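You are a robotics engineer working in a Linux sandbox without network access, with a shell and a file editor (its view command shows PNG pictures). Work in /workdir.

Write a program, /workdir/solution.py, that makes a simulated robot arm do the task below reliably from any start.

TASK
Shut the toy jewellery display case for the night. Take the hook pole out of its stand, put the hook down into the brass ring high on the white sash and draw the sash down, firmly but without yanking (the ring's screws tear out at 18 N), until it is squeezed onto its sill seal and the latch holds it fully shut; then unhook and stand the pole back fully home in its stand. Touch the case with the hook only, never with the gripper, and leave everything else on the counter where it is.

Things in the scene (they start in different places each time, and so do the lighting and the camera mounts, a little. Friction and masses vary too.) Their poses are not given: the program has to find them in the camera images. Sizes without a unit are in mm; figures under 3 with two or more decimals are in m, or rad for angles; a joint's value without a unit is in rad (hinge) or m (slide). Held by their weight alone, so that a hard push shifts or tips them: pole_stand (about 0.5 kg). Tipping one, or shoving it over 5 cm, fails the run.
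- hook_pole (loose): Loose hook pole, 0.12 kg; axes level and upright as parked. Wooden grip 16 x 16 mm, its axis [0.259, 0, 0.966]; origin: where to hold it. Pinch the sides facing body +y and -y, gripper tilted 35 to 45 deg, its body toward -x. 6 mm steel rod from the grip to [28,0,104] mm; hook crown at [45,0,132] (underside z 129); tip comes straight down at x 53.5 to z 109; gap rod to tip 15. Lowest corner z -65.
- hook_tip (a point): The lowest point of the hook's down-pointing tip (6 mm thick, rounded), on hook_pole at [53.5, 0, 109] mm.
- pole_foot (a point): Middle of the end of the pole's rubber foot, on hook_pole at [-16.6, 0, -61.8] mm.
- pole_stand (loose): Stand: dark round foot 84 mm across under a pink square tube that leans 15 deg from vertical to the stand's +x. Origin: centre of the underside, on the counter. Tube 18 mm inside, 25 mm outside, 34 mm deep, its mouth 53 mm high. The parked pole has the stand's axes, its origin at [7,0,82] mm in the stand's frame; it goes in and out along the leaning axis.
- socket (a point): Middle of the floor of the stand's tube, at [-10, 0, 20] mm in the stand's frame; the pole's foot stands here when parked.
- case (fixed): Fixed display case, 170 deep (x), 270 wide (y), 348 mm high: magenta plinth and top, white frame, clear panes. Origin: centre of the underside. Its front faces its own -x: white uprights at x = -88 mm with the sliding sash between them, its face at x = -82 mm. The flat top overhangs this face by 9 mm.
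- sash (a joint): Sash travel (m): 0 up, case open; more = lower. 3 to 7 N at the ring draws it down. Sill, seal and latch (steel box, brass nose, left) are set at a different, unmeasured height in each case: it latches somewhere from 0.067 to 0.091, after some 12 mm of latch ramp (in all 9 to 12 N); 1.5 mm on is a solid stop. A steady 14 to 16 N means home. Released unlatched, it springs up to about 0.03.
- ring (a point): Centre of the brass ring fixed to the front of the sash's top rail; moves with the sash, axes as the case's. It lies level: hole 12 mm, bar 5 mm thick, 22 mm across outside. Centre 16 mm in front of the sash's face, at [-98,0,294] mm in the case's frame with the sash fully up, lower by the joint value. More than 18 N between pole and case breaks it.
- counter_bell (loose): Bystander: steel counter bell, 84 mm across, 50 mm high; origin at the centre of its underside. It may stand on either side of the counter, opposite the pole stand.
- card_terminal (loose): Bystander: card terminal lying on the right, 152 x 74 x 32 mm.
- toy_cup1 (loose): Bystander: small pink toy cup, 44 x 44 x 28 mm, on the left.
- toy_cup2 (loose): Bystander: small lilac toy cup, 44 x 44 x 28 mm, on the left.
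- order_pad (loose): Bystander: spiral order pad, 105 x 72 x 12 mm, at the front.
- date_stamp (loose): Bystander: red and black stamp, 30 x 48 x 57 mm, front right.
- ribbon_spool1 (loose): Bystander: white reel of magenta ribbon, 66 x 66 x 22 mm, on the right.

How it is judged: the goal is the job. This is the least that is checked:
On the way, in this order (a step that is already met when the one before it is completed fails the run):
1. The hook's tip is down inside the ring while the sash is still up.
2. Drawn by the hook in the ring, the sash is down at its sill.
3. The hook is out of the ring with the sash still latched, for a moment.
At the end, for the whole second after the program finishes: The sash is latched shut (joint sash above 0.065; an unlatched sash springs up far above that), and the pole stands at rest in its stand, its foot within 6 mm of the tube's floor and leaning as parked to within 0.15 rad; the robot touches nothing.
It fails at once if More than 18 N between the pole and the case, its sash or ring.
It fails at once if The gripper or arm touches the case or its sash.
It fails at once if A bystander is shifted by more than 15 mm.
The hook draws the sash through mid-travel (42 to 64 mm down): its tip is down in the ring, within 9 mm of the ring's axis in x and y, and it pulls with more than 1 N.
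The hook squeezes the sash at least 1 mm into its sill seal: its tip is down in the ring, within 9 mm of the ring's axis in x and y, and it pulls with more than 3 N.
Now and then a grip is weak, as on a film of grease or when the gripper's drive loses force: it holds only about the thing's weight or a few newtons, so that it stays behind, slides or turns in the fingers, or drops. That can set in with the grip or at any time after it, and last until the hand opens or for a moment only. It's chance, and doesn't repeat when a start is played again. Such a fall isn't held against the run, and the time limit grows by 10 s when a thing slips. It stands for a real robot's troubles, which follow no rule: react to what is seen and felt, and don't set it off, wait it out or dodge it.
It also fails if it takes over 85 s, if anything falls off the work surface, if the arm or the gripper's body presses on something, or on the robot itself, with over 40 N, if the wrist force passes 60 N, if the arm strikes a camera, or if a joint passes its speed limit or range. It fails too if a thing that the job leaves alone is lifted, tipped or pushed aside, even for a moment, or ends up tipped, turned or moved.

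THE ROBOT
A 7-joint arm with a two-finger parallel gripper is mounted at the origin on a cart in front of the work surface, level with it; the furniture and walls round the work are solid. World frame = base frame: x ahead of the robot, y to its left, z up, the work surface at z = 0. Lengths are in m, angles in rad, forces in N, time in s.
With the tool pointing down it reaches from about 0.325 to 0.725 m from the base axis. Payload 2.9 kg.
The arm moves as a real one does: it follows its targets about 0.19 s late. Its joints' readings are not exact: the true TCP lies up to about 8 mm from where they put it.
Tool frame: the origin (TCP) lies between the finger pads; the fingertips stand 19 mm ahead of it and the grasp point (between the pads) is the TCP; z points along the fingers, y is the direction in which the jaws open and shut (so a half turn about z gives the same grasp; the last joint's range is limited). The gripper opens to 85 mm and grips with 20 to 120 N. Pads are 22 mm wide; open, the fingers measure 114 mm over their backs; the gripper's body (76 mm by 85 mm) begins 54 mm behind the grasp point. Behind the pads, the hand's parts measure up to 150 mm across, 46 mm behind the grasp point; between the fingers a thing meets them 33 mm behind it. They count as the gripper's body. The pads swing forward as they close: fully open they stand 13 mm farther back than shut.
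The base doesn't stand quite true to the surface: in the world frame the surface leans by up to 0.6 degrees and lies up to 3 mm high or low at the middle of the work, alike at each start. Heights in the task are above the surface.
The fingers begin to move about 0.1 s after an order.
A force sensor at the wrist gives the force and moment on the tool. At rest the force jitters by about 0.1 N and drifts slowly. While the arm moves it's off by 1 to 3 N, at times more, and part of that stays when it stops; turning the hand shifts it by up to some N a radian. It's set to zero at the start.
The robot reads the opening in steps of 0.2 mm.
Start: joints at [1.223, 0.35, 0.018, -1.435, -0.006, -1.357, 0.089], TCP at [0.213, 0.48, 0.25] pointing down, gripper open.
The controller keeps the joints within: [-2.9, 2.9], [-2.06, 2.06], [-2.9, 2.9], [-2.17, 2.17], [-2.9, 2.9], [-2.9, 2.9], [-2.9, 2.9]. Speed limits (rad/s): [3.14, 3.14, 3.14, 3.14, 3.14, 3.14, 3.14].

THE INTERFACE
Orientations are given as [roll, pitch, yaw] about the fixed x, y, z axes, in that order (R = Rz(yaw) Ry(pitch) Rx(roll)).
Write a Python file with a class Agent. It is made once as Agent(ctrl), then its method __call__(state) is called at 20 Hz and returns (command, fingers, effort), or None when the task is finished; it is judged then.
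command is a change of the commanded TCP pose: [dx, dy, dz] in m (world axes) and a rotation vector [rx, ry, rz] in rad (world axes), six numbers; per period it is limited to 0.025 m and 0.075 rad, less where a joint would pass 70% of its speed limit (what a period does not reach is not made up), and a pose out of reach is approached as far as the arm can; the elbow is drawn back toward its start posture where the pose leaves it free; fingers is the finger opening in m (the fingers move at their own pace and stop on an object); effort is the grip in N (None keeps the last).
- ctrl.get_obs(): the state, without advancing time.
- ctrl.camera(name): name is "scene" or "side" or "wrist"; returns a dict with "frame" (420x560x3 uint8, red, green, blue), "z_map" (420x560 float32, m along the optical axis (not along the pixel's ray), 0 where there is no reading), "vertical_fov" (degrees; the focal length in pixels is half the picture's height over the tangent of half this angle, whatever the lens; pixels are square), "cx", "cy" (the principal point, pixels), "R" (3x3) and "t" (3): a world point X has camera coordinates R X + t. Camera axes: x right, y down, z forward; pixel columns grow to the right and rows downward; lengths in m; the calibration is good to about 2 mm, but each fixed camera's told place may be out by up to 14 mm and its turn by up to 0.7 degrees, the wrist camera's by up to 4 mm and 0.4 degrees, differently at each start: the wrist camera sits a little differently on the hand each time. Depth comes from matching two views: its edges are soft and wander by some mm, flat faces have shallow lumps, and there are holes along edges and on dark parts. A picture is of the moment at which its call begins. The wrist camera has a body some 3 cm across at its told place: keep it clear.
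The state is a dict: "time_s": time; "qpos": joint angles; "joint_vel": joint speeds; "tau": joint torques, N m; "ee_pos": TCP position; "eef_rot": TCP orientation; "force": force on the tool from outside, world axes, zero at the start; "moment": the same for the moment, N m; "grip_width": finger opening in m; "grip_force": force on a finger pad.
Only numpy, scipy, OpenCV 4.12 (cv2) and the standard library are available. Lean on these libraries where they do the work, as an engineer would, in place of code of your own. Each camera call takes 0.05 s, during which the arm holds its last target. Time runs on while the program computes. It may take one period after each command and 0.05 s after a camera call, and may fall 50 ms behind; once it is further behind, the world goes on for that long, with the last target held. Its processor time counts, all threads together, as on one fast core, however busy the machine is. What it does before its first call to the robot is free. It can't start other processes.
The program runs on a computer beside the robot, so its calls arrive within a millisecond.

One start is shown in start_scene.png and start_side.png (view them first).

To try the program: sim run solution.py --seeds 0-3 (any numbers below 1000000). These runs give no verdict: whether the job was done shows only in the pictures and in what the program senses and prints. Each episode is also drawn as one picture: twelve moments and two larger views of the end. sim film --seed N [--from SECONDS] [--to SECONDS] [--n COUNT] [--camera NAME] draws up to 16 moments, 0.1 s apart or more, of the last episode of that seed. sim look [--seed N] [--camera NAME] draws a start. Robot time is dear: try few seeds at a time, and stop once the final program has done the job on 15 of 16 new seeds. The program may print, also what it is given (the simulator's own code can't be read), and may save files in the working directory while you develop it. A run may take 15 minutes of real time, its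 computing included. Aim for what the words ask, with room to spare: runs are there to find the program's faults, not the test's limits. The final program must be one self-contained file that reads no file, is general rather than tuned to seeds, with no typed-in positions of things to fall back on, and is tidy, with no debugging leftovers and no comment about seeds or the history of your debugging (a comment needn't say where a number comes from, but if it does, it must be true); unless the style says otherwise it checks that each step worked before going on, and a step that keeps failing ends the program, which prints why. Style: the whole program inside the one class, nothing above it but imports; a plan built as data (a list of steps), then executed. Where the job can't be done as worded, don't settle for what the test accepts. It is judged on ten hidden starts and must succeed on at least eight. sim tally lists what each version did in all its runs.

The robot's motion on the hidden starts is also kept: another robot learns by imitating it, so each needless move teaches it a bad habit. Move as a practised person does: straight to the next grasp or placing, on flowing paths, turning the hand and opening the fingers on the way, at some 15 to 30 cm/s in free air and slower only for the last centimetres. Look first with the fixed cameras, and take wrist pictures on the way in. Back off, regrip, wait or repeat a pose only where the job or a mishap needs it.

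View /workdir/start_scene.png

View /workdir/start_side.png

```bash
cd /workdir; ls -la; sim --help; sim run --help; sim film --help; sim look --help; nproc; python3 -V
```

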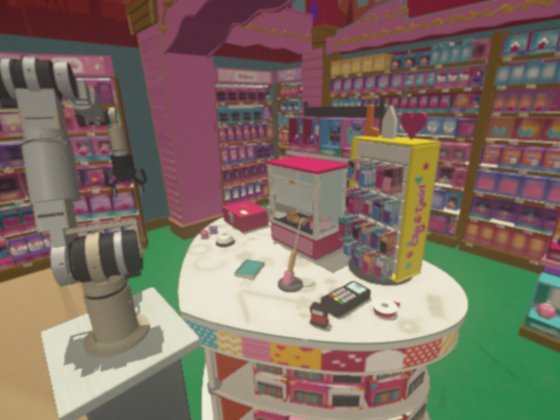

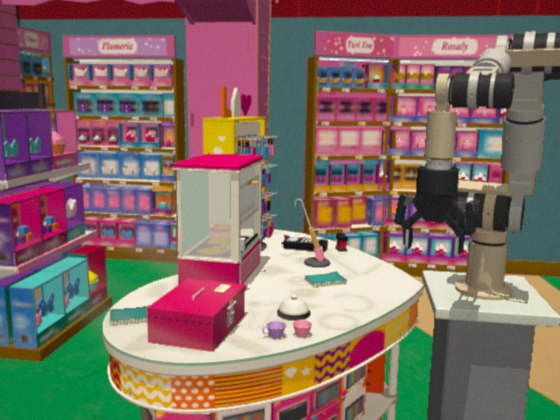

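```text
total 704
drwxr-xr-x  3 agent agent   4096 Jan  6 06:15 .
drwxr-xr-x 23 root  root    4096 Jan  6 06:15 ..
drwxr-xr-x  2 agent agent   4096 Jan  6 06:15 pics
-rw-r--r--  1 agent agent 300109 Jan  1  1970 start_scene.png
-rw-r--r--  1 agent agent 403374 Jan  1  1970 start_side.png
usage: sim [-h] {run,look,film,tally} ...

positional arguments:
  {run,look,film,tally}

options:
  -h, --help            show this help message and exit
usage: sim run [-h] [--seeds SEEDS] [--film] program

positional arguments:
  program

options:
  -h, --help     show this help message and exit
  --seeds SEEDS
  --film
usage: sim film [-h] [--seed SEED] [--from START] [--to STOP] [--n N]
                [--camera CAMERA]

options:
  -h, --help       show this help message and exit
  --seed SEED
  --from START
  --to STOP
  --n N
  --camera CAMERA
usage: sim look [-h] [--seed SEED] [--camera CAMERA]

options:
  -h, --help       show this help message and exit
  --seed SEED
  --camera CAMERA
4
Python 3.13.15
```

```bash
cd /workdir; mkdir -p data; cat > cap.py <<'E'
import numpy as np, pickle, time, os
class Agent:
    def __init__(s, ctrl):
        s.c=ctrl
    def __call__(s, st):
        d={n:s.c.camera(n) for n in ("scene","side","wrist")}
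        d['st']=st
        i=len([f for f in os.listdir('/workdir/data') if f.startswith('cap')])
        pickle.dump(d,open('/workdir/data/cap%d_%d.pkl'%(i,int(time.time()*1000)%100000),'wb'))
        print(st)
        for n in ("scene","side","wrist"):
            c=d[n]; print(n,c['vertical_fov'],c['cx'],c['cy'],-c['R'].T@c['t'],c['R'])
        return None
E
time sim run cap.py --seeds 0-0; ls data pics; python3 -c "import matplotlib; print(1)"; python3 -c "import cv2,scipy; print(cv2.__version__,scipy.__version__)"
```

```text
seed 0: ran (1.45 s)
  peaks (forces smoothed over 0.04 s; joint_speed as a share of its limit): {'wrist_N': 0.01, 'joint_speed': 0.0}
  printed:
    {'time_s': 0.0, 'qpos': array([ 1.21879942,  0.35471998,  0.02227308, -1.43476346, -0.00615393,
           -1.35560757,  0.09049031]), 'joint_vel': array([-4.74130382e-04, -4.01603219e-04, -5.47121436e-04,  7.01114335e-04,
            6.90502886e-05,  1.41278329e-03, -4.62218882e-04]), 'tau': array([-2.68377848e-01, -2.36190077e+01, -1.09625249e+00,  1.71770949e+01,
           -2.06517600e+00, -1.20329660e-01,  1.32739538e-02]), 'ee_pos': array([0.21380708, 0.4803826 , 0.24742547]), 'eef_rot': array([-3.14017987,  0.00355341,  1.15056115]), 'force': array([0., 0., 0.]), 'moment': array([-0.00224233, -0.00145042, -0.00337282]), 'grip_force': 0.0, 'grip_width': 0.085491}
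    scene 70.74490479811928 280.911839941372 207.28288934794682 [-0.08335156 -0.75631126  0.55170151] [[ 0.73658406 -0.67560291 -0.03169601]
     [-0.259256   -0.23875217 -0.93583317]
     [ 0.62468412  0.69753718 -0.35101515]]
    side 42.57735000858578 276.43424844804605 207.313897118584 [0.35067166 1.52747923 0.49534152] [[-0.99027047 -0.13875593 -0.01054493]
     [-0.01793319  0.20239614 -0.97913952]
     [ 0.13799567 -0.96942385 -0.20291526]]
    wrist 67.34726260579751 278.65499385581575 208.94857806426293 [0.23278082 0.55266928 0.37074392] [[ 0.9126379  -0.40876151 -0.00246794]
     [-0.39040394 -0.87340871  0.29110476]
     [-0.12114794 -0.26470974 -0.956688  ]]
1 run
data:
cap0_86478.pkl

pics:
4.12.0 1.16.1

real	0m20.784s
user	0m0.072s
sys	0m0.025s
Traceback (most recent call last):
  File "<string>", line 1, in <module>
    import matplotlib; print(1)
    ^^^^^^^^^^^^^^^^^
ModuleNotFoundError: No module named 'matplotlib'
```

```bash
cd /workdir; rm data/*; sed -i 's/^        print(st)//; s/print(n,c.*$/pass/' cap.py; time sim run cap.py --seeds 0-11 | grep seed; ls -tr data pics
```

```text
seed 0: ran (1.45 s)
seed 1: ran (1.45 s)
seed 2: ran (1.45 s)
seed 3: ran (1.45 s)
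seed 4: ran (1.45 s)
seed 5: ran (1.45 s)
seed 6: ran (1.45 s)
seed 7: ran (1.45 s)
seed 8: ran (1.45 s)
seed 9: ran (1.45 s)
seed 10: ran (1.45 s)
seed 11: ran (1.45 s)
pics:

data:
cap0_99684.pkl
cap1_6404.pkl
cap2_7273.pkl
cap3_7747.pkl
cap4_16190.pkl
cap5_21464.pkl
cap6_25598.pkl
cap7_26745.pkl
cap8_33738.pkl
cap9_38589.pkl
cap10_41301.pkl
cap11_42371.pkl

real	0m51.524s
user	0m0.054s
sys	0m0.013s
```

```bash
cd /workdir; cat > util.py <<'E'
import numpy as np, cv2, pickle, glob
def load(i): return pickle.load(open(glob.glob('/workdir/data/cap%d_*'%i)[0],'rb'))
def cloud(c):
    z=c['z_map']; h,w=z.shape; f=h/2/np.tan(np.radians(c['vertical_fov'])/2)
    u,v=np.meshgrid(np.arange(w),np.arange(h))
    X=np.stack([(u-c['cx'])/f*z,(v-c['cy'])/f*z,z],-1)
    return (X-c['t'])@c['R']
def proj(c,P):
    f=210/np.tan(np.radians(c['vertical_fov'])/2)
    X=np.asarray(P)@c['R'].T+c['t']
    return np.stack([X[...,0]/X[...,2]*f+c['cx'],X[...,1]/X[...,2]*f+c['cy']],-1)
def save(n,im): cv2.imwrite('/workdir/'+n,np.ascontiguousarray(im[...,::-1]))
E
python3 - <<'E'
from util import *
for cam,box in (('scene',(170,110,480,345)),('side',(90,125,430,380))):
    ims=[cv2.resize(load(i)[cam]['frame'][box[1]:box[3],box[0]:box[2]],(510,384),interpolation=cv2.INTER_CUBIC) for i in range(12)]
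    save(cam+'_all.png',np.vstack([np.hstack(ims[r*4:r*4+4]) for r in range(3)]))
ims=[]
for i in range(6):
  d=load(i); im=np.zeros((600,600,3),np.uint8)
  for cam in ('scene','side'):
    P=cloud(d[cam]).reshape(-1,3); C=d[cam]['frame'].reshape(-1,3); m=(d[cam]['z_map'].ravel()>0)&(P[:,2]>-.02)&(P[:,2]<.5)
    P=P[m];C=C[m];o=np.argsort(P[:,2])
    for p,c in zip(P[o],C[o]):
        cv2.circle(im,(int(300-p[1]*550),int(600-p[0]*550)),1,tuple(int(x) for x in c),-1)
  ims.append(im)
save('top.png',np.vstack([np.hstack(ims[:3]),np.hstack(ims[3:])]))
E
```

View /workdir/scene_all.png

View /workdir/side_all.png

View /workdir/top.png

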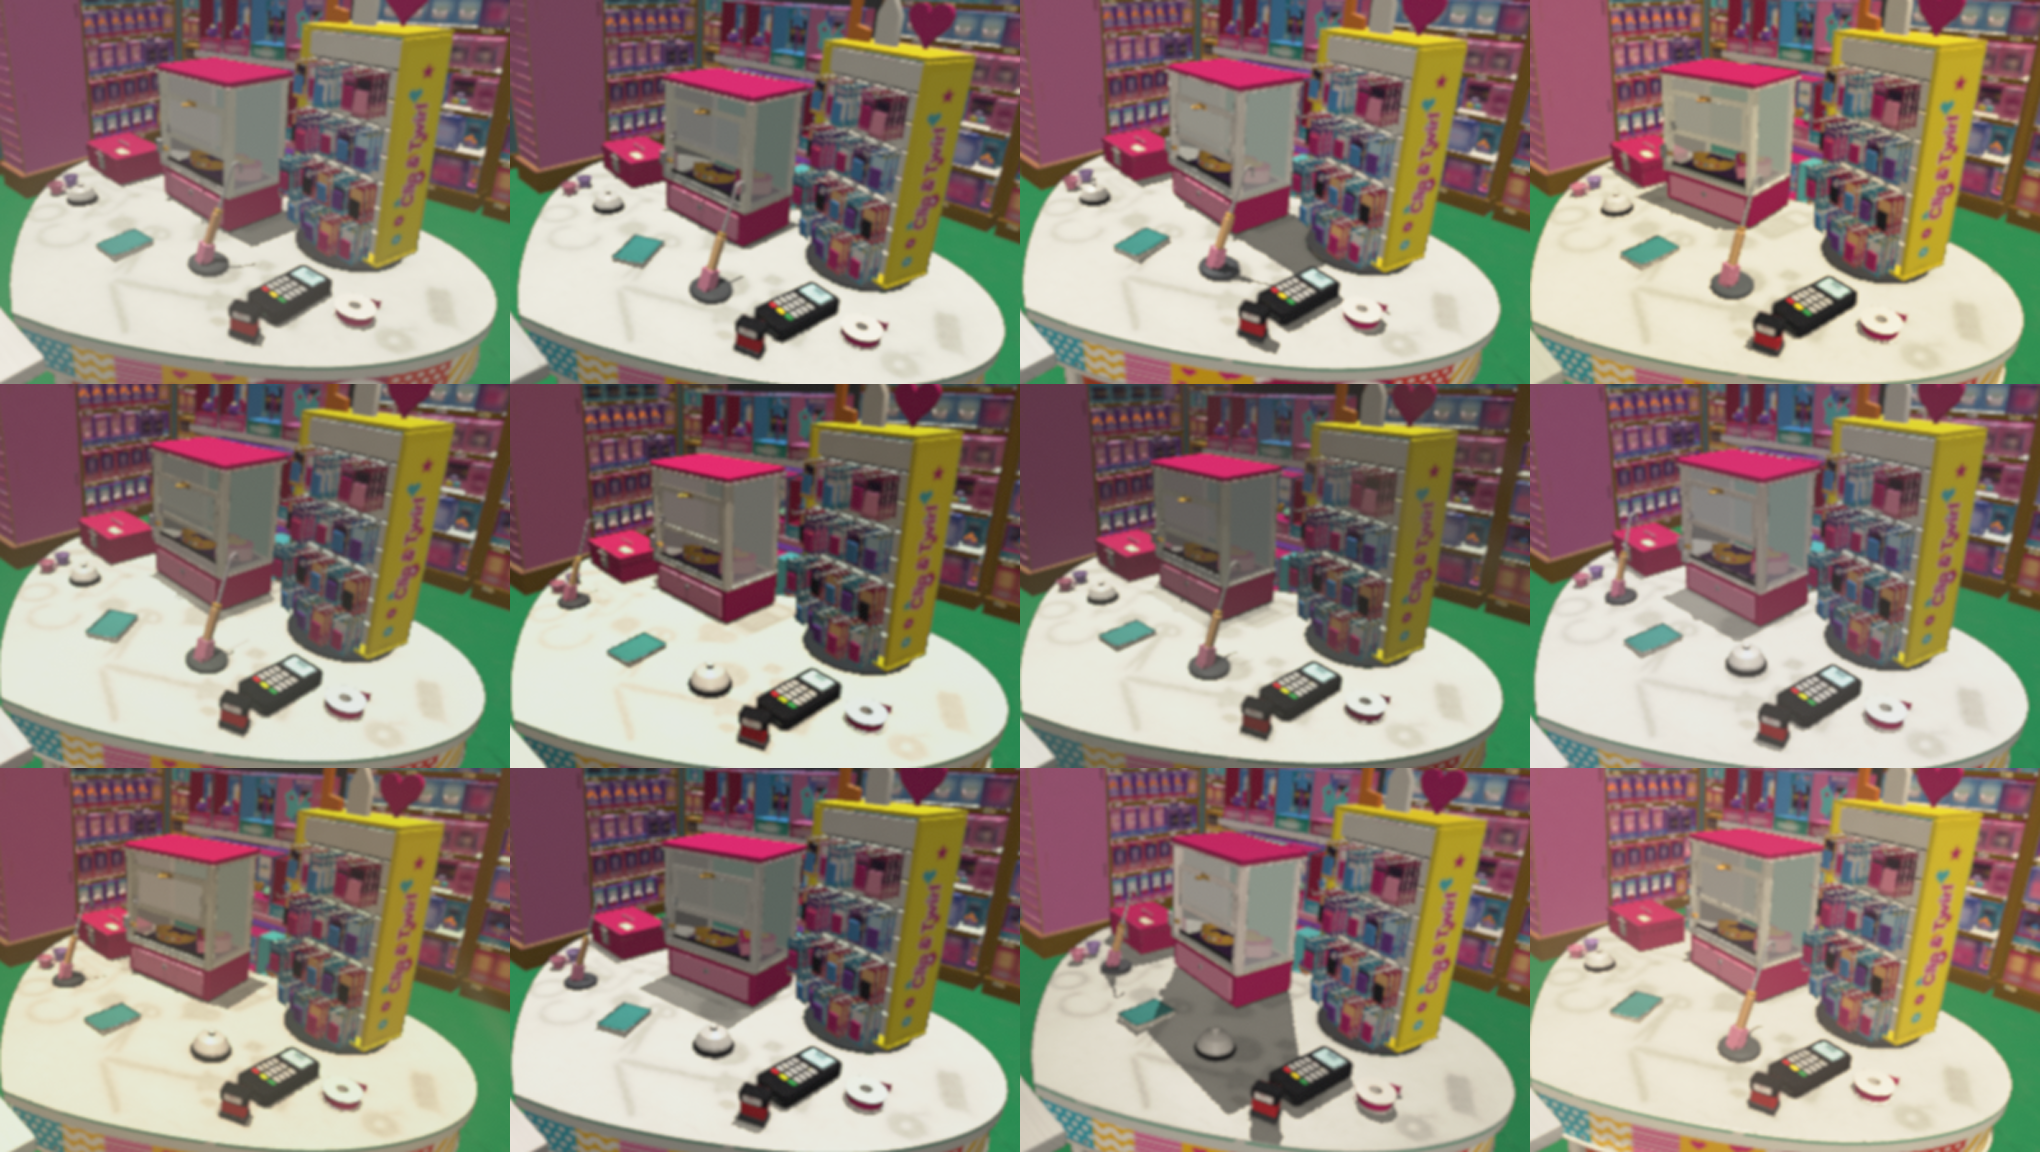

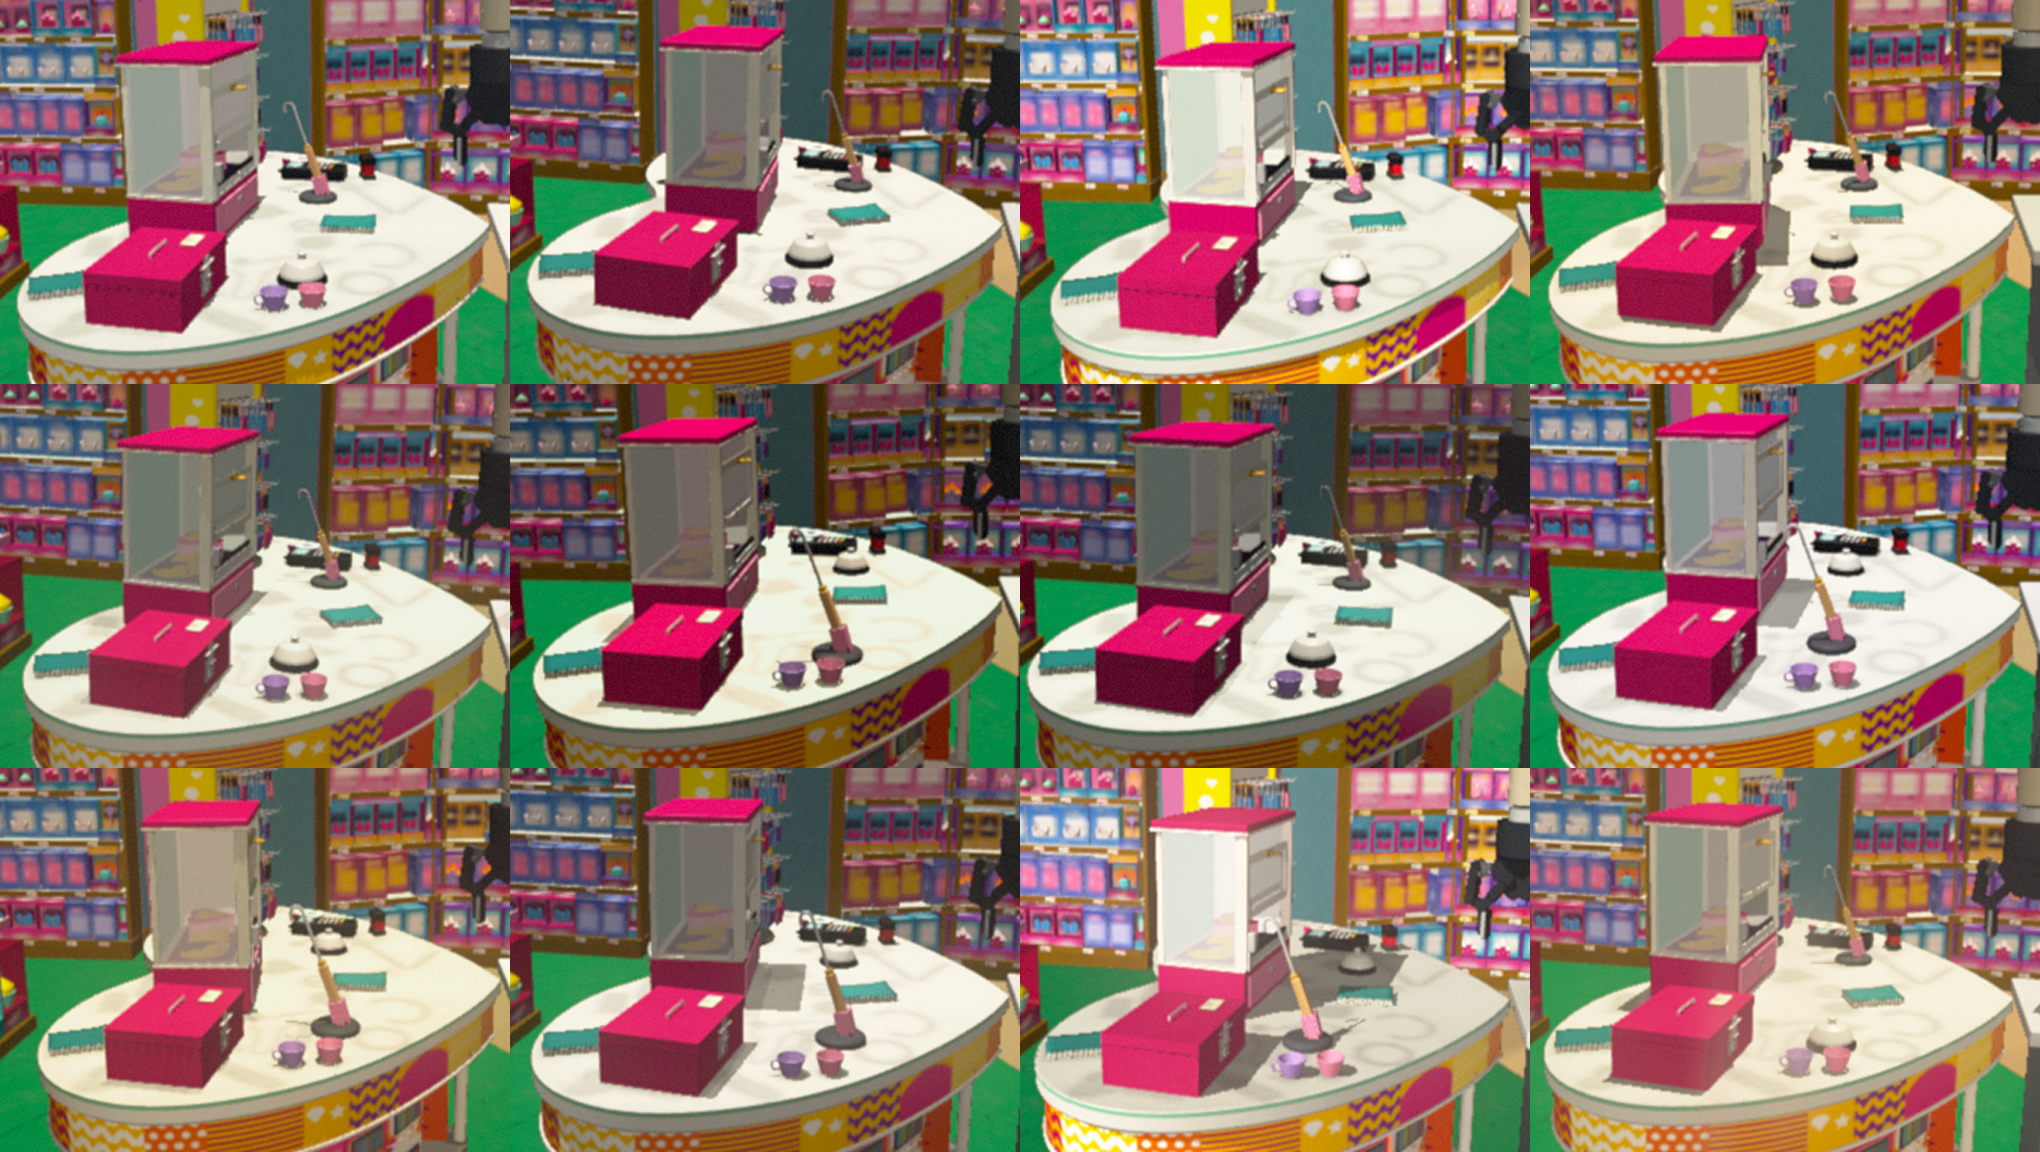

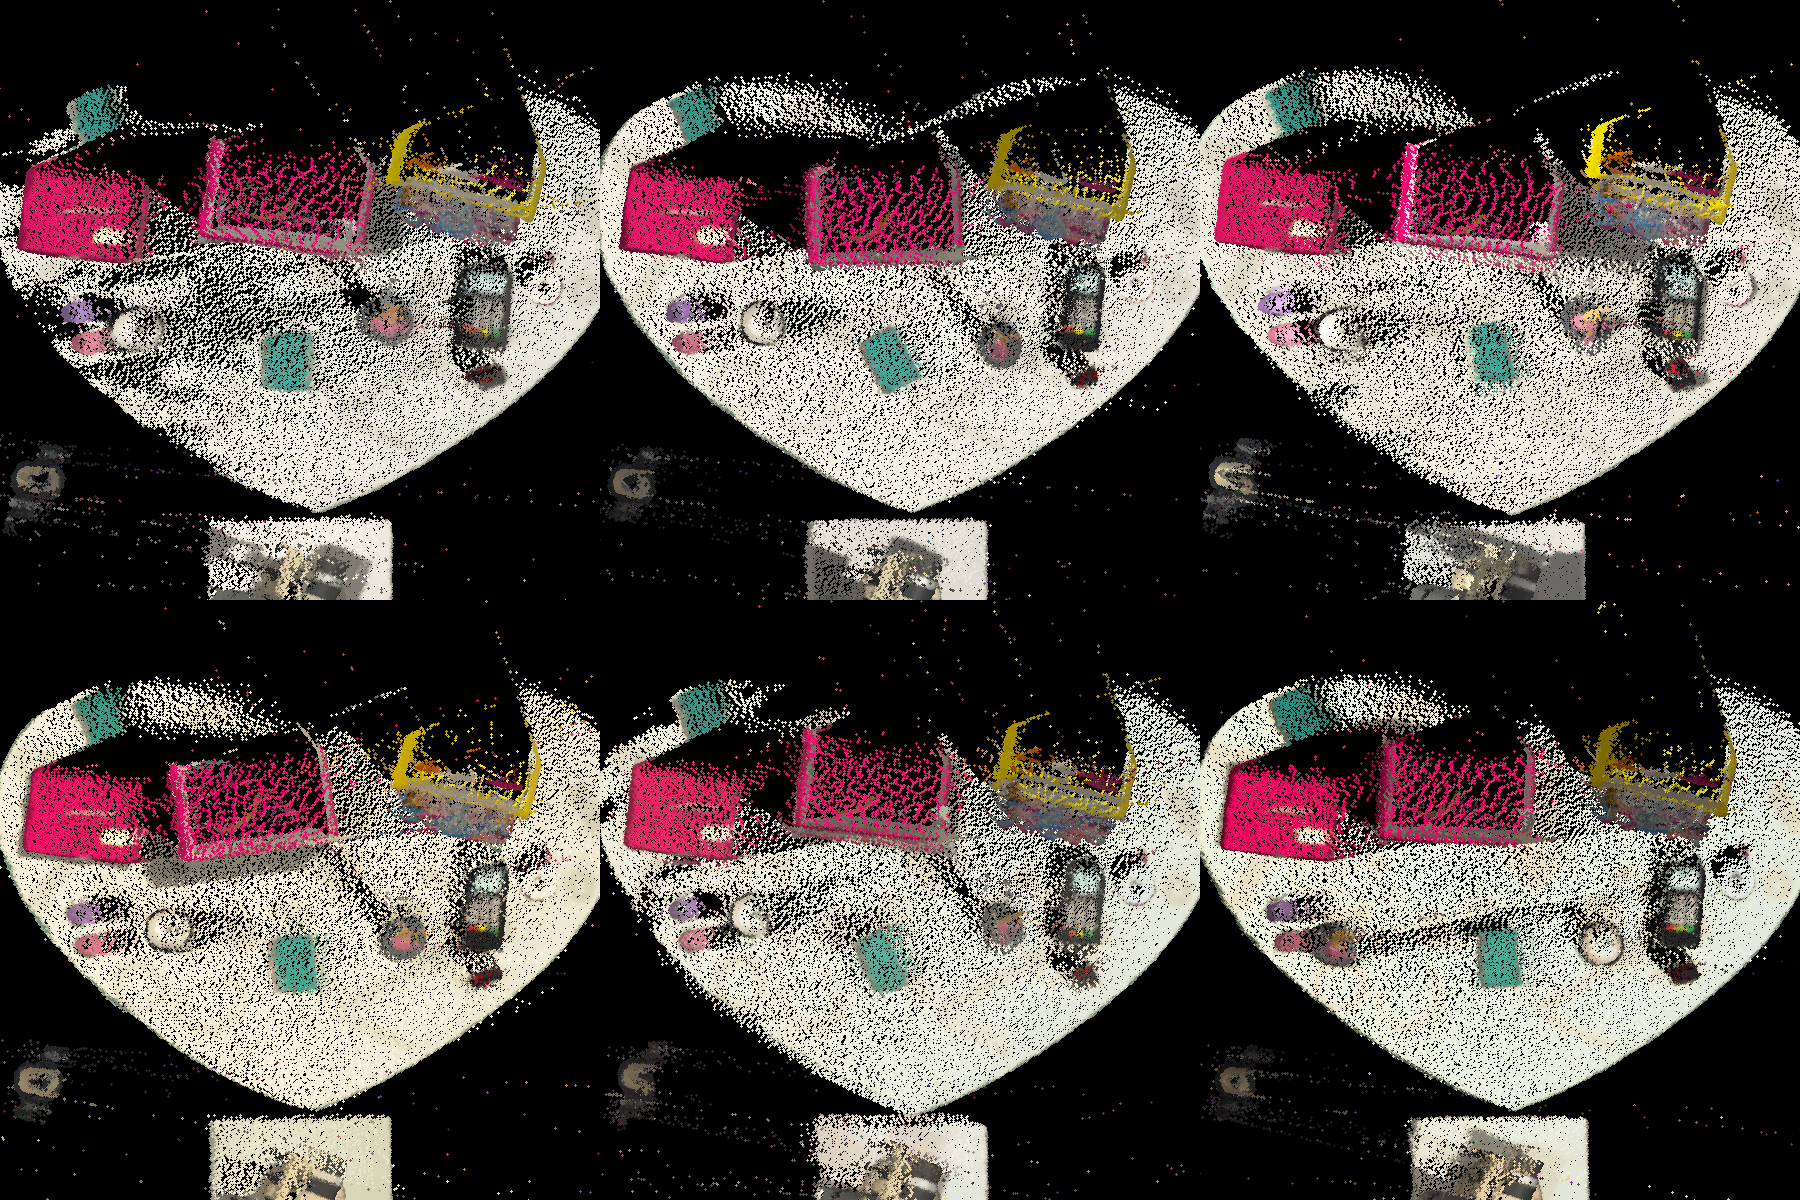

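```bash
cd /workdir; python3 - <<'E'
from util import *
rows=[]
for i,p in ((0,(.5,-.15,.1)),(5,(.48,.3,.1)),(6,(.48,-.15,.1)),(10,(.48,.3,.1))):
  d=load(i); r=[]
  for cam in ('scene','side'):
    c=d[cam]; u,v=proj(c,p).astype(int); s=45
    im=c['frame'][v-s:v+s,u-s:u+s]; z=c['z_map'][v-s:v+s,u-s:u+s]
    z0=(c['R']@p+c['t'])[2]
    zz=cv2.applyColorMap(np.clip((z-z0+.15)/.5*255,0,255).astype(np.uint8),cv2.COLORMAP_TURBO); zz[z==0]=0
    r+=[cv2.resize(x,None,fx=4,fy=4,interpolation=cv2.INTER_NEAREST) for x in (im,zz)]
  rows.append(np.hstack(r))
save('z.png',np.vstack(rows))
save('w.png',load(0)['wrist']['frame'])
from scipy.spatial.transform import Rotation as Ro
for i in range(12):
  d=load(i); st=d['st']; R=Ro.from_euler('xyz',st['eef_rot']).as_matrix(); c=d['wrist']
  print(i,(R.T@(-c['R'].T@c['t']-st['ee_pos'])*1000).round(1),Ro.from_matrix(R.T@c['R'].T).as_euler('zyx',degrees=True).round(1),round(c['vertical_fov'],2),round(c['cx'],1),round(c['cy'],1), st['ee_pos'].round(4))
E
```

View /workdir/z.png

View /workdir/w.png

```text
0 [  73.3  -12.3 -123.6] [ 90.1 -16.7   0.1] 67.35 278.7 208.9 [0.2138 0.4804 0.2474]
1 [  73.3  -12.3 -123.6] [ 90.1 -16.7   0.1] 67.35 278.7 208.9 [0.2138 0.4804 0.2474]
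2 [  73.3  -12.3 -123.6] [ 90.1 -16.7   0.1] 67.35 278.7 208.9 [0.2138 0.4804 0.2474]
3 [  73.3  -12.3 -123.6] [ 90.1 -16.7   0.1] 67.35 278.7 208.9 [0.2138 0.4804 0.2474]
4 [  73.3  -12.3 -123.6] [ 90.1 -16.7   0.1] 67.35 278.7 208.9 [0.2138 0.4804 0.2474]
5 [  73.3  -12.3 -123.6] [ 90.1 -16.7   0.1] 67.35 278.7 208.9 [0.2138 0.4804 0.2474]
6 [  73.3  -12.3 -123.6] [ 90.1 -16.7   0.1] 67.35 278.7 208.9 [0.2138 0.4804 0.2474]
7 [  73.3  -12.3 -123.6] [ 90.1 -16.7   0.1] 67.35 278.7 208.9 [0.2138 0.4804 0.2474]
8 [  73.3  -12.3 -123.6] [ 90.1 -16.7   0.1] 67.35 278.7 208.9 [0.2138 0.4804 0.2474]
9 [  73.3  -12.3 -123.6] [ 90.1 -16.7   0.1] 67.35 278.7 208.9 [0.2138 0.4804 0.2474]
10 [  73.3  -12.3 -123.6] [ 90.1 -16.7   0.1] 67.35 278.7 208.9 [0.2138 0.4804 0.2474]
11 [  73.3  -12.3 -123.6] [ 90.1 -16.7   0.1] 67.35 278.7 208.9 [0.2138 0.4804 0.2474]
```

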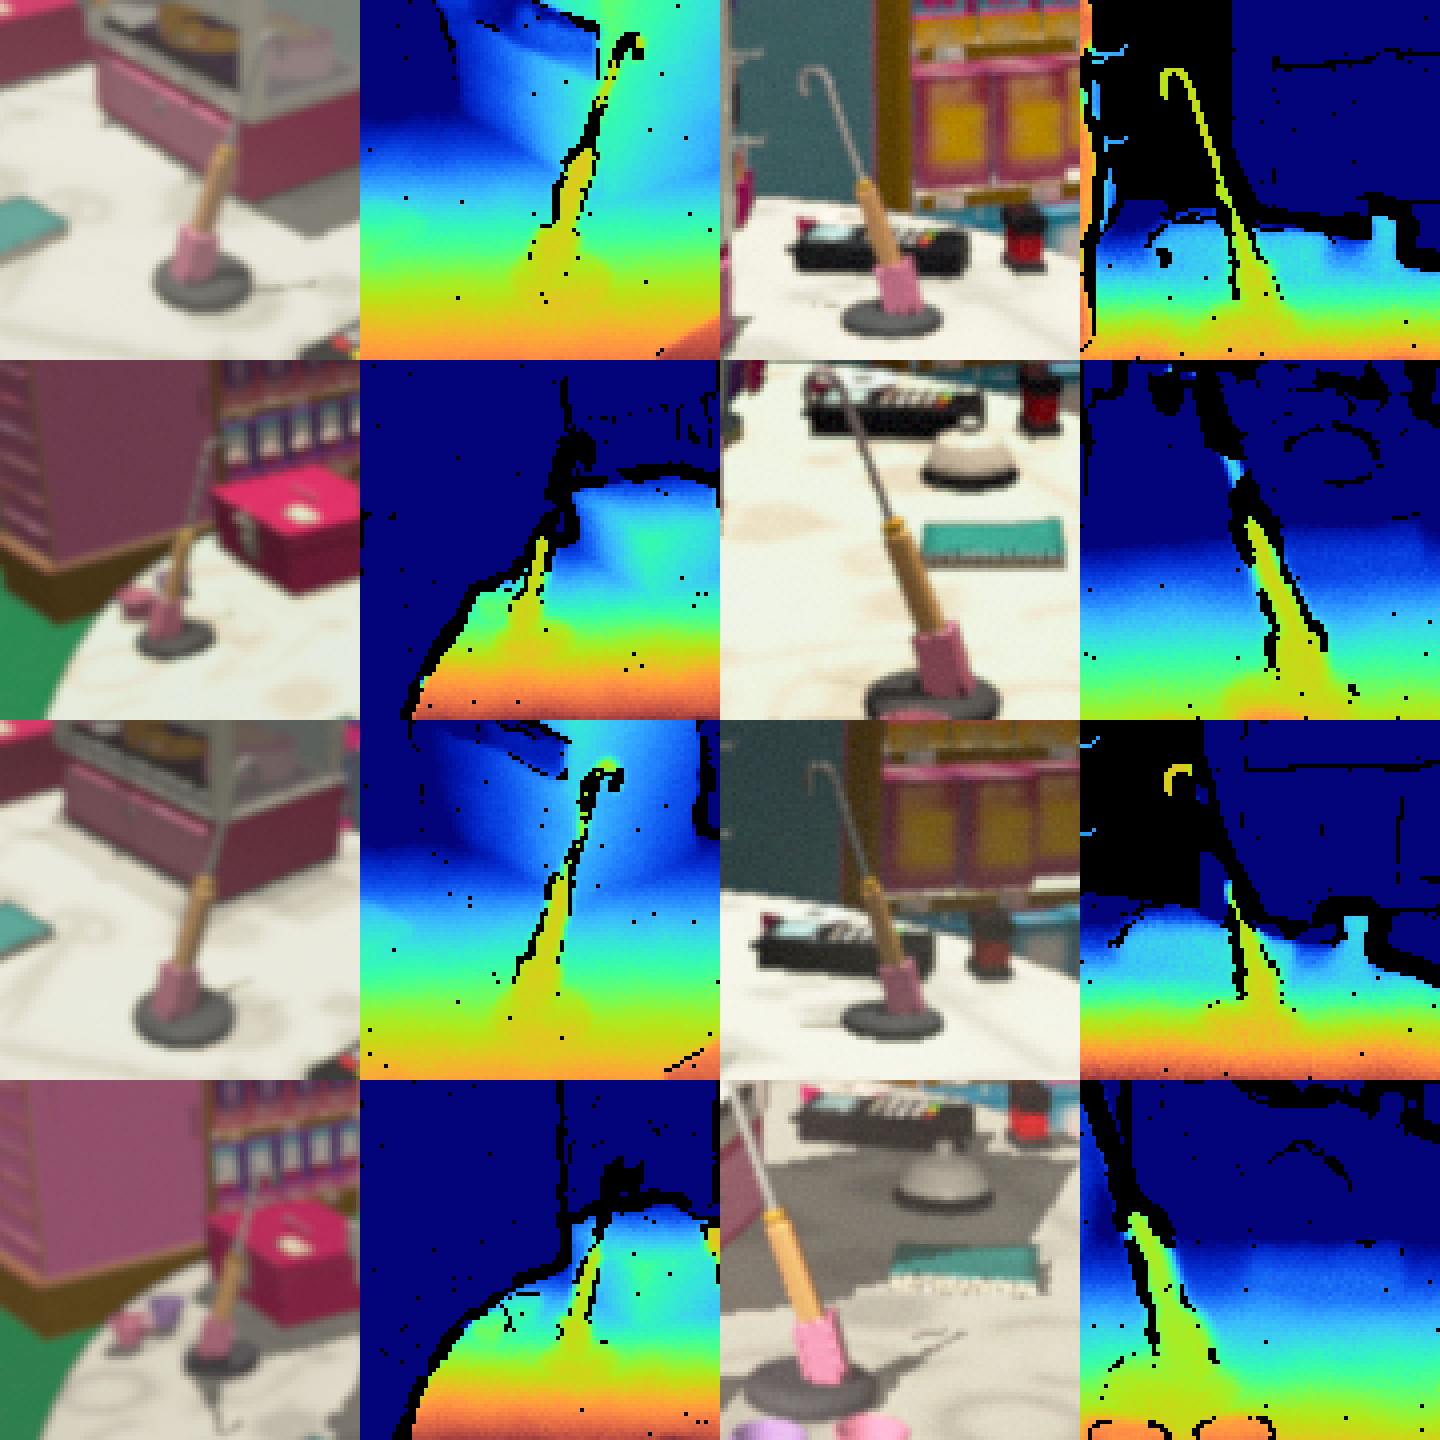

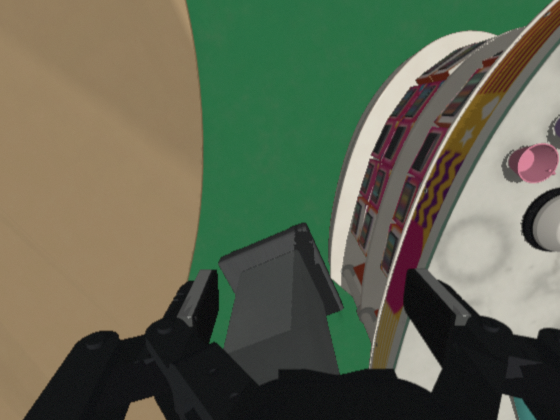

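```bash
cd /workdir; cat > coarse.py <<'E'
from util import *
from scipy import ndimage as ni
def level(c):
    P=cloud(c); ok=c['z_map']>0
    hsv=cv2.cvtColor(c['frame'],cv2.COLOR_RGB2HSV)
    r=np.hypot(P[...,0],P[...,1])
    m=ok&(abs(P[...,2])<.04)&(r>.25)&(r<.8)&(P[...,0]>.2)&(hsv[...,1]<60)
    Q=P[m][::5]; A=np.c_[Q[:,:2],np.ones(len(Q))]; k=np.ones(len(Q),bool)
    for t in (.015,.008,.005,.004):
        co=np.linalg.lstsq(A[k],Q[k,2],rcond=None)[0]; k=abs(A@co-Q[:,2])<t
    H=P[...,2]-P[...,0]*co[0]-P[...,1]*co[1]-co[2]
    return P,H,hsv,ok&(r<1.0)&(P[...,0]>.2),co
def find(d,v=False):
    tops=[];woods=[]
    for cam in ('scene','side'):
        P,H,hsv,ok,co=level(d[cam]); h,s,val=[hsv[...,i].astype(int) for i in range(3)]
        m=ok&(h>155)&(h<178)&(s>140)&(abs(H-.345)<.015)
        n,l,stt,_=cv2.connectedComponentsWithStats(m.astype(np.uint8)); k=1+np.argmax(stt[1:,4]); T=P[l==k]
        tops.append(T)
        m=ok&(h>8)&(h<24)&(s>80)&(H>.05)&(H<.14)
        n,l,stt,_=cv2.connectedComponentsWithStats(m.astype(np.uint8))
        pink=P[ok&((h>155)|(h<3))&(s>60)&(H>.02)&(H<.055)]
        dark=P[ok&(s<70)&(val<130)&(H>.002)&(H<.022)]
        if v: print(cam,co.round(4),np.array(cv2.minAreaRect((T[:,:2]*1000).astype(np.float32))[0]).round(),np.round(cv2.minAreaRect((T[:,:2]*1000).astype(np.float32))[1]),round(cv2.minAreaRect((T[:,:2]*1000).astype(np.float32))[2],1))
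        for k in range(1,n):
            if stt[k,4]<12: continue
            W=P[l==k]; c=np.median(W,0)
            npk=(np.hypot(*(pink[:,:2]-c[:2]).T)<.035).sum(); nd=(np.hypot(*(dark[:,:2]-c[:2]).T)<.05).sum()
            if v: print('   ',stt[k,4],c.round(3),npk,nd,H[l==k].min().round(3),H[l==k].max().round(3),np.polyfit(W[:,2],W[:,:2],1)[0].round(2),np.median(hsv[l==k],0))
if __name__=='__main__':
  for i in range(12): print(i); find(load(i),True)
E
python3 coarse.py
```

```text
0
scene [-0.0045  0.0055  0.0127] [749.  30.] [325. 222.] 81.0
    156 [0.706 0.049 0.121] 0 0 0.096 0.139 [-0.42  0.34] [ 17. 122. 121.]
    95 [ 0.514 -0.17   0.1  ] 93 201 0.054 0.118 [ 0.32 -0.1 ] [ 15.  98. 157.]
    35 [ 0.732 -0.43   0.121] 0 38 0.102 0.128 [-0.16  0.05] [ 19. 149. 142.]
    51 [ 0.657 -0.333  0.098] 67 144 0.077 0.101 [0.05 0.4 ] [ 12. 115. 152.]
side [-0.0025 -0.002  -0.0182] [730.  21.] [316. 185.] 83.7
    61 [ 0.52  -0.162  0.054] 80 112 0.051 0.114 [ 0.36 -0.07] [ 15. 136. 173.]
1
scene [ 0.0083 -0.0094 -0.0118] [704.  28.] [290. 210.] 86.5
    185 [0.671 0.056 0.102] 0 0 0.098 0.129 [-1.07  0.09] [ 18. 147. 105.]
    92 [ 0.471 -0.183  0.078] 119 249 0.055 0.115 [0.44 0.02] [ 17. 112. 166.]
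    30 [ 0.735 -0.413  0.112] 0 42 0.101 0.128 [-0.01  0.04] [ 19. 160. 125.]
    49 [ 0.661 -0.319  0.086] 62 134 0.078 0.103 [-0.26 -0.27] [ 13. 123. 141.]
side [ 0.0046 -0.0179  0.0105] [702. -41.] [429. 183.] 89.8
    29 [ 0.473 -0.194  0.081] 61 133 0.05 0.085 [ 0.46 -0.6 ] [ 16. 132. 145.]
    12 [0.7   0.154 0.124] 182 0 0.107 0.12 [-0.02  0.38] [ 18.   83.  123.5]
2
scene [ 0.0044  0.0065 -0.0017] [717.  33.] [290. 215.] 83.2
    142 [0.674 0.059 0.111] 0 2 0.097 0.14 [-0.19  0.42] [ 18.  157.5 123. ]
    108 [ 0.498 -0.162  0.087] 106 208 0.056 0.119 [ 0.34 -0.03] [ 16.  120.  178.5]
    37 [ 0.727 -0.412  0.113] 0 32 0.102 0.128 [-0.22 -0.04] [ 20. 170. 158.]
    47 [ 0.656 -0.316  0.09 ] 71 141 0.082 0.1 [ 0.07 -0.31] [ 12. 127. 158.]
side [ 0.0135 -0.0002 -0.0225] [718. -35.] [436. 186.] 83.6
    52 [ 0.52  -0.168  0.049] 86 109 0.051 0.091 [ 0.42 -0.25] [ 21. 132. 248.]
3
scene [ 0.0059  0.0026 -0.0028] [734.  94.] [210. 305.] 7.9
    198 [0.693 0.108 0.109] 0 0 0.095 0.129 [-1.02  0.74] [ 17.  158.5 133.5]
    31 [ 0.705 -0.399  0.099] 0 71 0.055 0.136 [ 0.   -0.01] [ 23. 103. 149.]
    119 [ 0.489 -0.189  0.084] 114 230 0.052 0.118 [0.31 0.02] [ 17. 130. 187.]
    38 [ 0.739 -0.421  0.117] 0 24 0.102 0.129 [-0.04  0.01] [ 20. 183. 183.]
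    60 [ 0.663 -0.329  0.091] 69 136 0.074 0.104 [-0.26  0.1 ] [ 11. 135. 152.]
side [-0.0044 -0.009  -0.0002] [731.  28.] [186. 407.] 9.0
    13 [ 0.658 -0.325  0.087] 12 11 0.083 0.097 [0.14 0.4 ] [ 13. 156. 161.]
    39 [ 0.484 -0.195  0.062] 67 121 0.05 0.083 [ 0.36 -0.32] [ 17. 151. 179.]
    61 [0.705 0.212 0.109] 0 0 0.106 0.127 [-1.68 -0.35] [ 20.  83. 177.]
4
scene [-0.0027 -0.0053 -0.0002] [757.  51.] [282. 223.] 84.3
    137 [0.714 0.087 0.108] 0 0 0.097 0.132 [-0.6  1.5] [ 17. 130. 110.]
    92 [ 0.497 -0.185  0.085] 106 221 0.053 0.118 [0.38 0.06] [ 16.  107.5 164.5]
    39 [ 0.733 -0.414  0.116] 0 34 0.101 0.129 [-0.06  0.08] [ 20. 163. 140.]
    48 [ 0.657 -0.318  0.09 ] 52 128 0.076 0.102 [-0.12  0.46] [ 12.  118.5 133.5]
side [-0.0014 -0.0016 -0.0167] [756.  29.] [315. 188.] 84.2
    13 [ 0.671 -0.319  0.072] 16 6 0.083 0.098 [0.13 0.46] [ 11. 138. 131.]
    48 [ 0.513 -0.209  0.045] 62 111 0.051 0.083 [ 0.48 -0.1 ] [ 16.  129.5 151. ]
    81 [0.755 0.171 0.096] 125 0 0.106 0.129 [-1.58  0.53] [ 21.  84. 137.]
5
scene [-0.0006 -0.0093 -0.0074] [763.  84.] [296. 232.] 85.4
    13 [0.669 0.204 0.124] 31 11 0.126 0.14 [-1.19 -0.44] [ 18. 118. 145.]
    163 [0.72  0.121 0.1  ] 0 0 0.095 0.128 [-1.81 -0.07] [ 17. 149.  91.]
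    44 [0.472 0.303 0.072] 58 107 0.055 0.113 [0.34 0.01] [ 16.  117.5 143.5]
    12 [ 0.71  -0.392  0.115] 0 87 0.109 0.135 [0.14 0.03] [ 23. 102. 105.]
    39 [ 0.741 -0.415  0.112] 0 45 0.102 0.13 [-0.21  0.06] [ 20. 180. 129.]
    46 [ 0.665 -0.318  0.088] 65 143 0.084 0.103 [-0.14  0.19] [ 12.5 134.  117. ]
side [ 0.0083 -0.0009 -0.0115] [746.  34.] [376. 200.] 87.0
    15 [ 0.667 -0.318  0.081] 10 11 0.079 0.104 [0.02 1.04] [ 10. 156. 111.]
    50 [0.737 0.204 0.108] 0 0 0.106 0.129 [-1.89  0.21] [ 15.  83. 116.]
    156 [0.477 0.294 0.069] 152 213 0.051 0.115 [0.37 0.12] [ 17.  149.  122.5]
6
scene [-0.0008 -0.0002 -0.0035] [734. 103.] [331. 200.] 85.7
    134 [0.699 0.106 0.106] 0 0 0.097 0.139 [-1.04  0.3 ] [ 17.  128.5  91. ]
    95 [ 0.483 -0.16   0.083] 97 229 0.055 0.116 [0.46 0.07] [ 16. 109. 153.]
    36 [ 0.732 -0.419  0.111] 0 40 0.099 0.129 [-0.39 -0.04] [ 20.  156.5 115. ]
    47 [ 0.658 -0.325  0.087] 59 156 0.08 0.102 [-0.15 -0.12] [ 12. 114. 117.]
side [ 0.007  -0.0073 -0.0041] [737.  -2.] [491. 190.] 87.2
    55 [ 0.495 -0.164  0.067] 62 93 0.053 0.094 [ 0.48 -0.43] [ 17. 122. 119.]
7
scene [ 0.0097 -0.0027  0.0035] [733.  39.] [284. 213.] 89.9
    178 [0.701 0.072 0.118] 0 0 0.097 0.129 [-1.6  0.4] [ 16.  134.5 126. ]
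    47 [0.509 0.254 0.093] 57 97 0.056 0.116 [0.36 0.07] [ 15. 109. 171.]
    35 [ 0.741 -0.41   0.127] 0 33 0.1 0.128 [-0.21  0.01] [ 20. 160. 153.]
    37 [ 0.662 -0.312  0.102] 64 141 0.082 0.1 [0.06 0.22] [ 13. 116. 148.]
side [ 0.0184 -0.0081 -0.0043] [714. -24.] [437. 191.] 87.5
    111 [0.506 0.262 0.083] 131 315 0.052 0.113 [ 0.37 -0.07] [ 16. 136. 178.]
8
scene [ 0.0127 -0.0128 -0.0085] [735.  88.] [215. 280.] 5.5
    15 [0.642 0.204 0.128] 38 4 0.118 0.139 [-1.   -0.53] [ 17. 104. 151.]
    199 [0.695 0.112 0.106] 0 0 0.096 0.126 [-0.97  0.2 ] [ 16. 138. 120.]
    58 [0.488 0.266 0.075] 52 102 0.051 0.113 [-0.05 -0.37] [ 15.  118.  172.5]
    14 [ 0.762 -0.428  0.143] 0 14 0.131 0.139 [ 0.26 -0.16] [ 22.5 164.5 160.5]
    22 [ 0.711 -0.403  0.125] 0 74 0.099 0.139 [ 0.02 -0.01] [ 23. 126. 139.]
    60 [ 0.747 -0.423  0.119] 0 29 0.095 0.129 [-0.27  0.07] [ 21.  170.5 158.5]
    64 [ 0.672 -0.332  0.092] 49 127 0.069 0.099 [-0.05  0.16] [ 10.5 125.  146. ]
    27 [ 0.712 -0.404  0.076] 0 73 0.052 0.094 [0.04 0.01] [ 23. 132. 141.]
side [ 0.0065 -0.0129  0.007 ] [709.  74.] [182. 305.] 4.2
    21 [ 0.656 -0.334  0.104] 15 0 0.081 0.103 [0.33 0.69] [ 11. 140. 144.]
    237 [0.686 0.205 0.126] 0 0 0.103 0.14 [-0.73 -0.03] [ 17.  89. 175.]
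    135 [0.473 0.253 0.089] 133 276 0.051 0.116 [0.44 0.05] [ 16. 135. 179.]
9
scene [0.0074 0.0037 0.0028] [765.  53.] [253. 325.] 4.2
    179 [0.703 0.057 0.118] 0 0 0.097 0.127 [-1.62  1.  ] [ 18. 153. 104.]
    43 [0.465 0.269 0.088] 51 124 0.056 0.113 [ 0.46 -0.05] [ 14. 110. 123.]
    34 [ 0.731 -0.415  0.122] 0 38 0.101 0.128 [-0.31  0.03] [ 20.  169.5 124.5]
    39 [ 0.653 -0.315  0.1  ] 77 151 0.082 0.103 [0.02 0.27] [ 13. 128. 125.]
side [-0.001   0.0021 -0.0279] [754.   9.] [180. 343.] 3.8
    12 [ 0.675 -0.294  0.065] 15 30 0.084 0.103 [0.08 0.84] [ 12.5 132.5 128. ]
    158 [0.731 0.166 0.09 ] 189 0 0.105 0.14 [-0.8  -0.05] [ 19.  86. 124.]
    149 [0.482 0.269 0.052] 159 303 0.051 0.113 [ 0.35 -0.11] [ 15. 121. 144.]
10
scene [ 0.0001 -0.0073 -0.01  ] [704.  69.] [334. 200.] 80.5
    60 [0.518 0.284 0.072] 43 71 0.052 0.117 [ 0.2  -0.17] [ 15.  120.5 158.5]
    159 [0.672 0.075 0.099] 0 0 0.095 0.127 [-0.4   0.99] [ 17. 153. 129.]
    34 [ 0.73  -0.421  0.109] 0 34 0.102 0.131 [-0.23  0.06] [ 19.5 172.  165.5]
    48 [ 0.656 -0.323  0.081] 73 149 0.08 0.099 [0.18 0.46] [ 12. 128. 146.]
side [ 0.0132 -0.0079 -0.0017] [728.  49.] [297. 181.] 82.3
    153 [0.549 0.274 0.082] 149 288 0.05 0.111 [0.3  0.13] [ 17. 130. 237.]
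11
scene [0.0085 0.0013 0.0043] [774.  17.] [277. 236.] 83.1
    192 [0.729 0.053 0.121] 0 0 0.096 0.128 [-1.49  0.63] [ 16.  131.5 145. ]
    37 [ 0.703 -0.395  0.106] 0 72 0.053 0.134 [0.03 0.02] [ 22. 106. 170.]
    123 [ 0.504 -0.199  0.093] 123 132 0.05 0.119 [ 0.16 -0.1 ] [ 15. 117. 203.]
    44 [ 0.742 -0.416  0.126] 0 25 0.099 0.13 [-0.3   0.01] [ 20. 175. 197.]
    56 [ 0.665 -0.321  0.101] 70 136 0.076 0.101 [-0.18  0.21] [ 11.  126.5 177.5]
side [-0.002   0.0032 -0.0113] [750.  42.] [282. 185.] 83.1
    18 [ 0.667 -0.293  0.08 ] 6 2 0.084 0.106 [0.11 0.13] [ 11.  127.5 178.5]
    32 [ 0.499 -0.194  0.048] 83 79 0.051 0.076 [ 0.37 -0.01] [ 16.  131.5 185.5]
    178 [0.74  0.169 0.106] 151 0 0.105 0.14 [-1.28  0.11] [ 18.  87. 173.]
```

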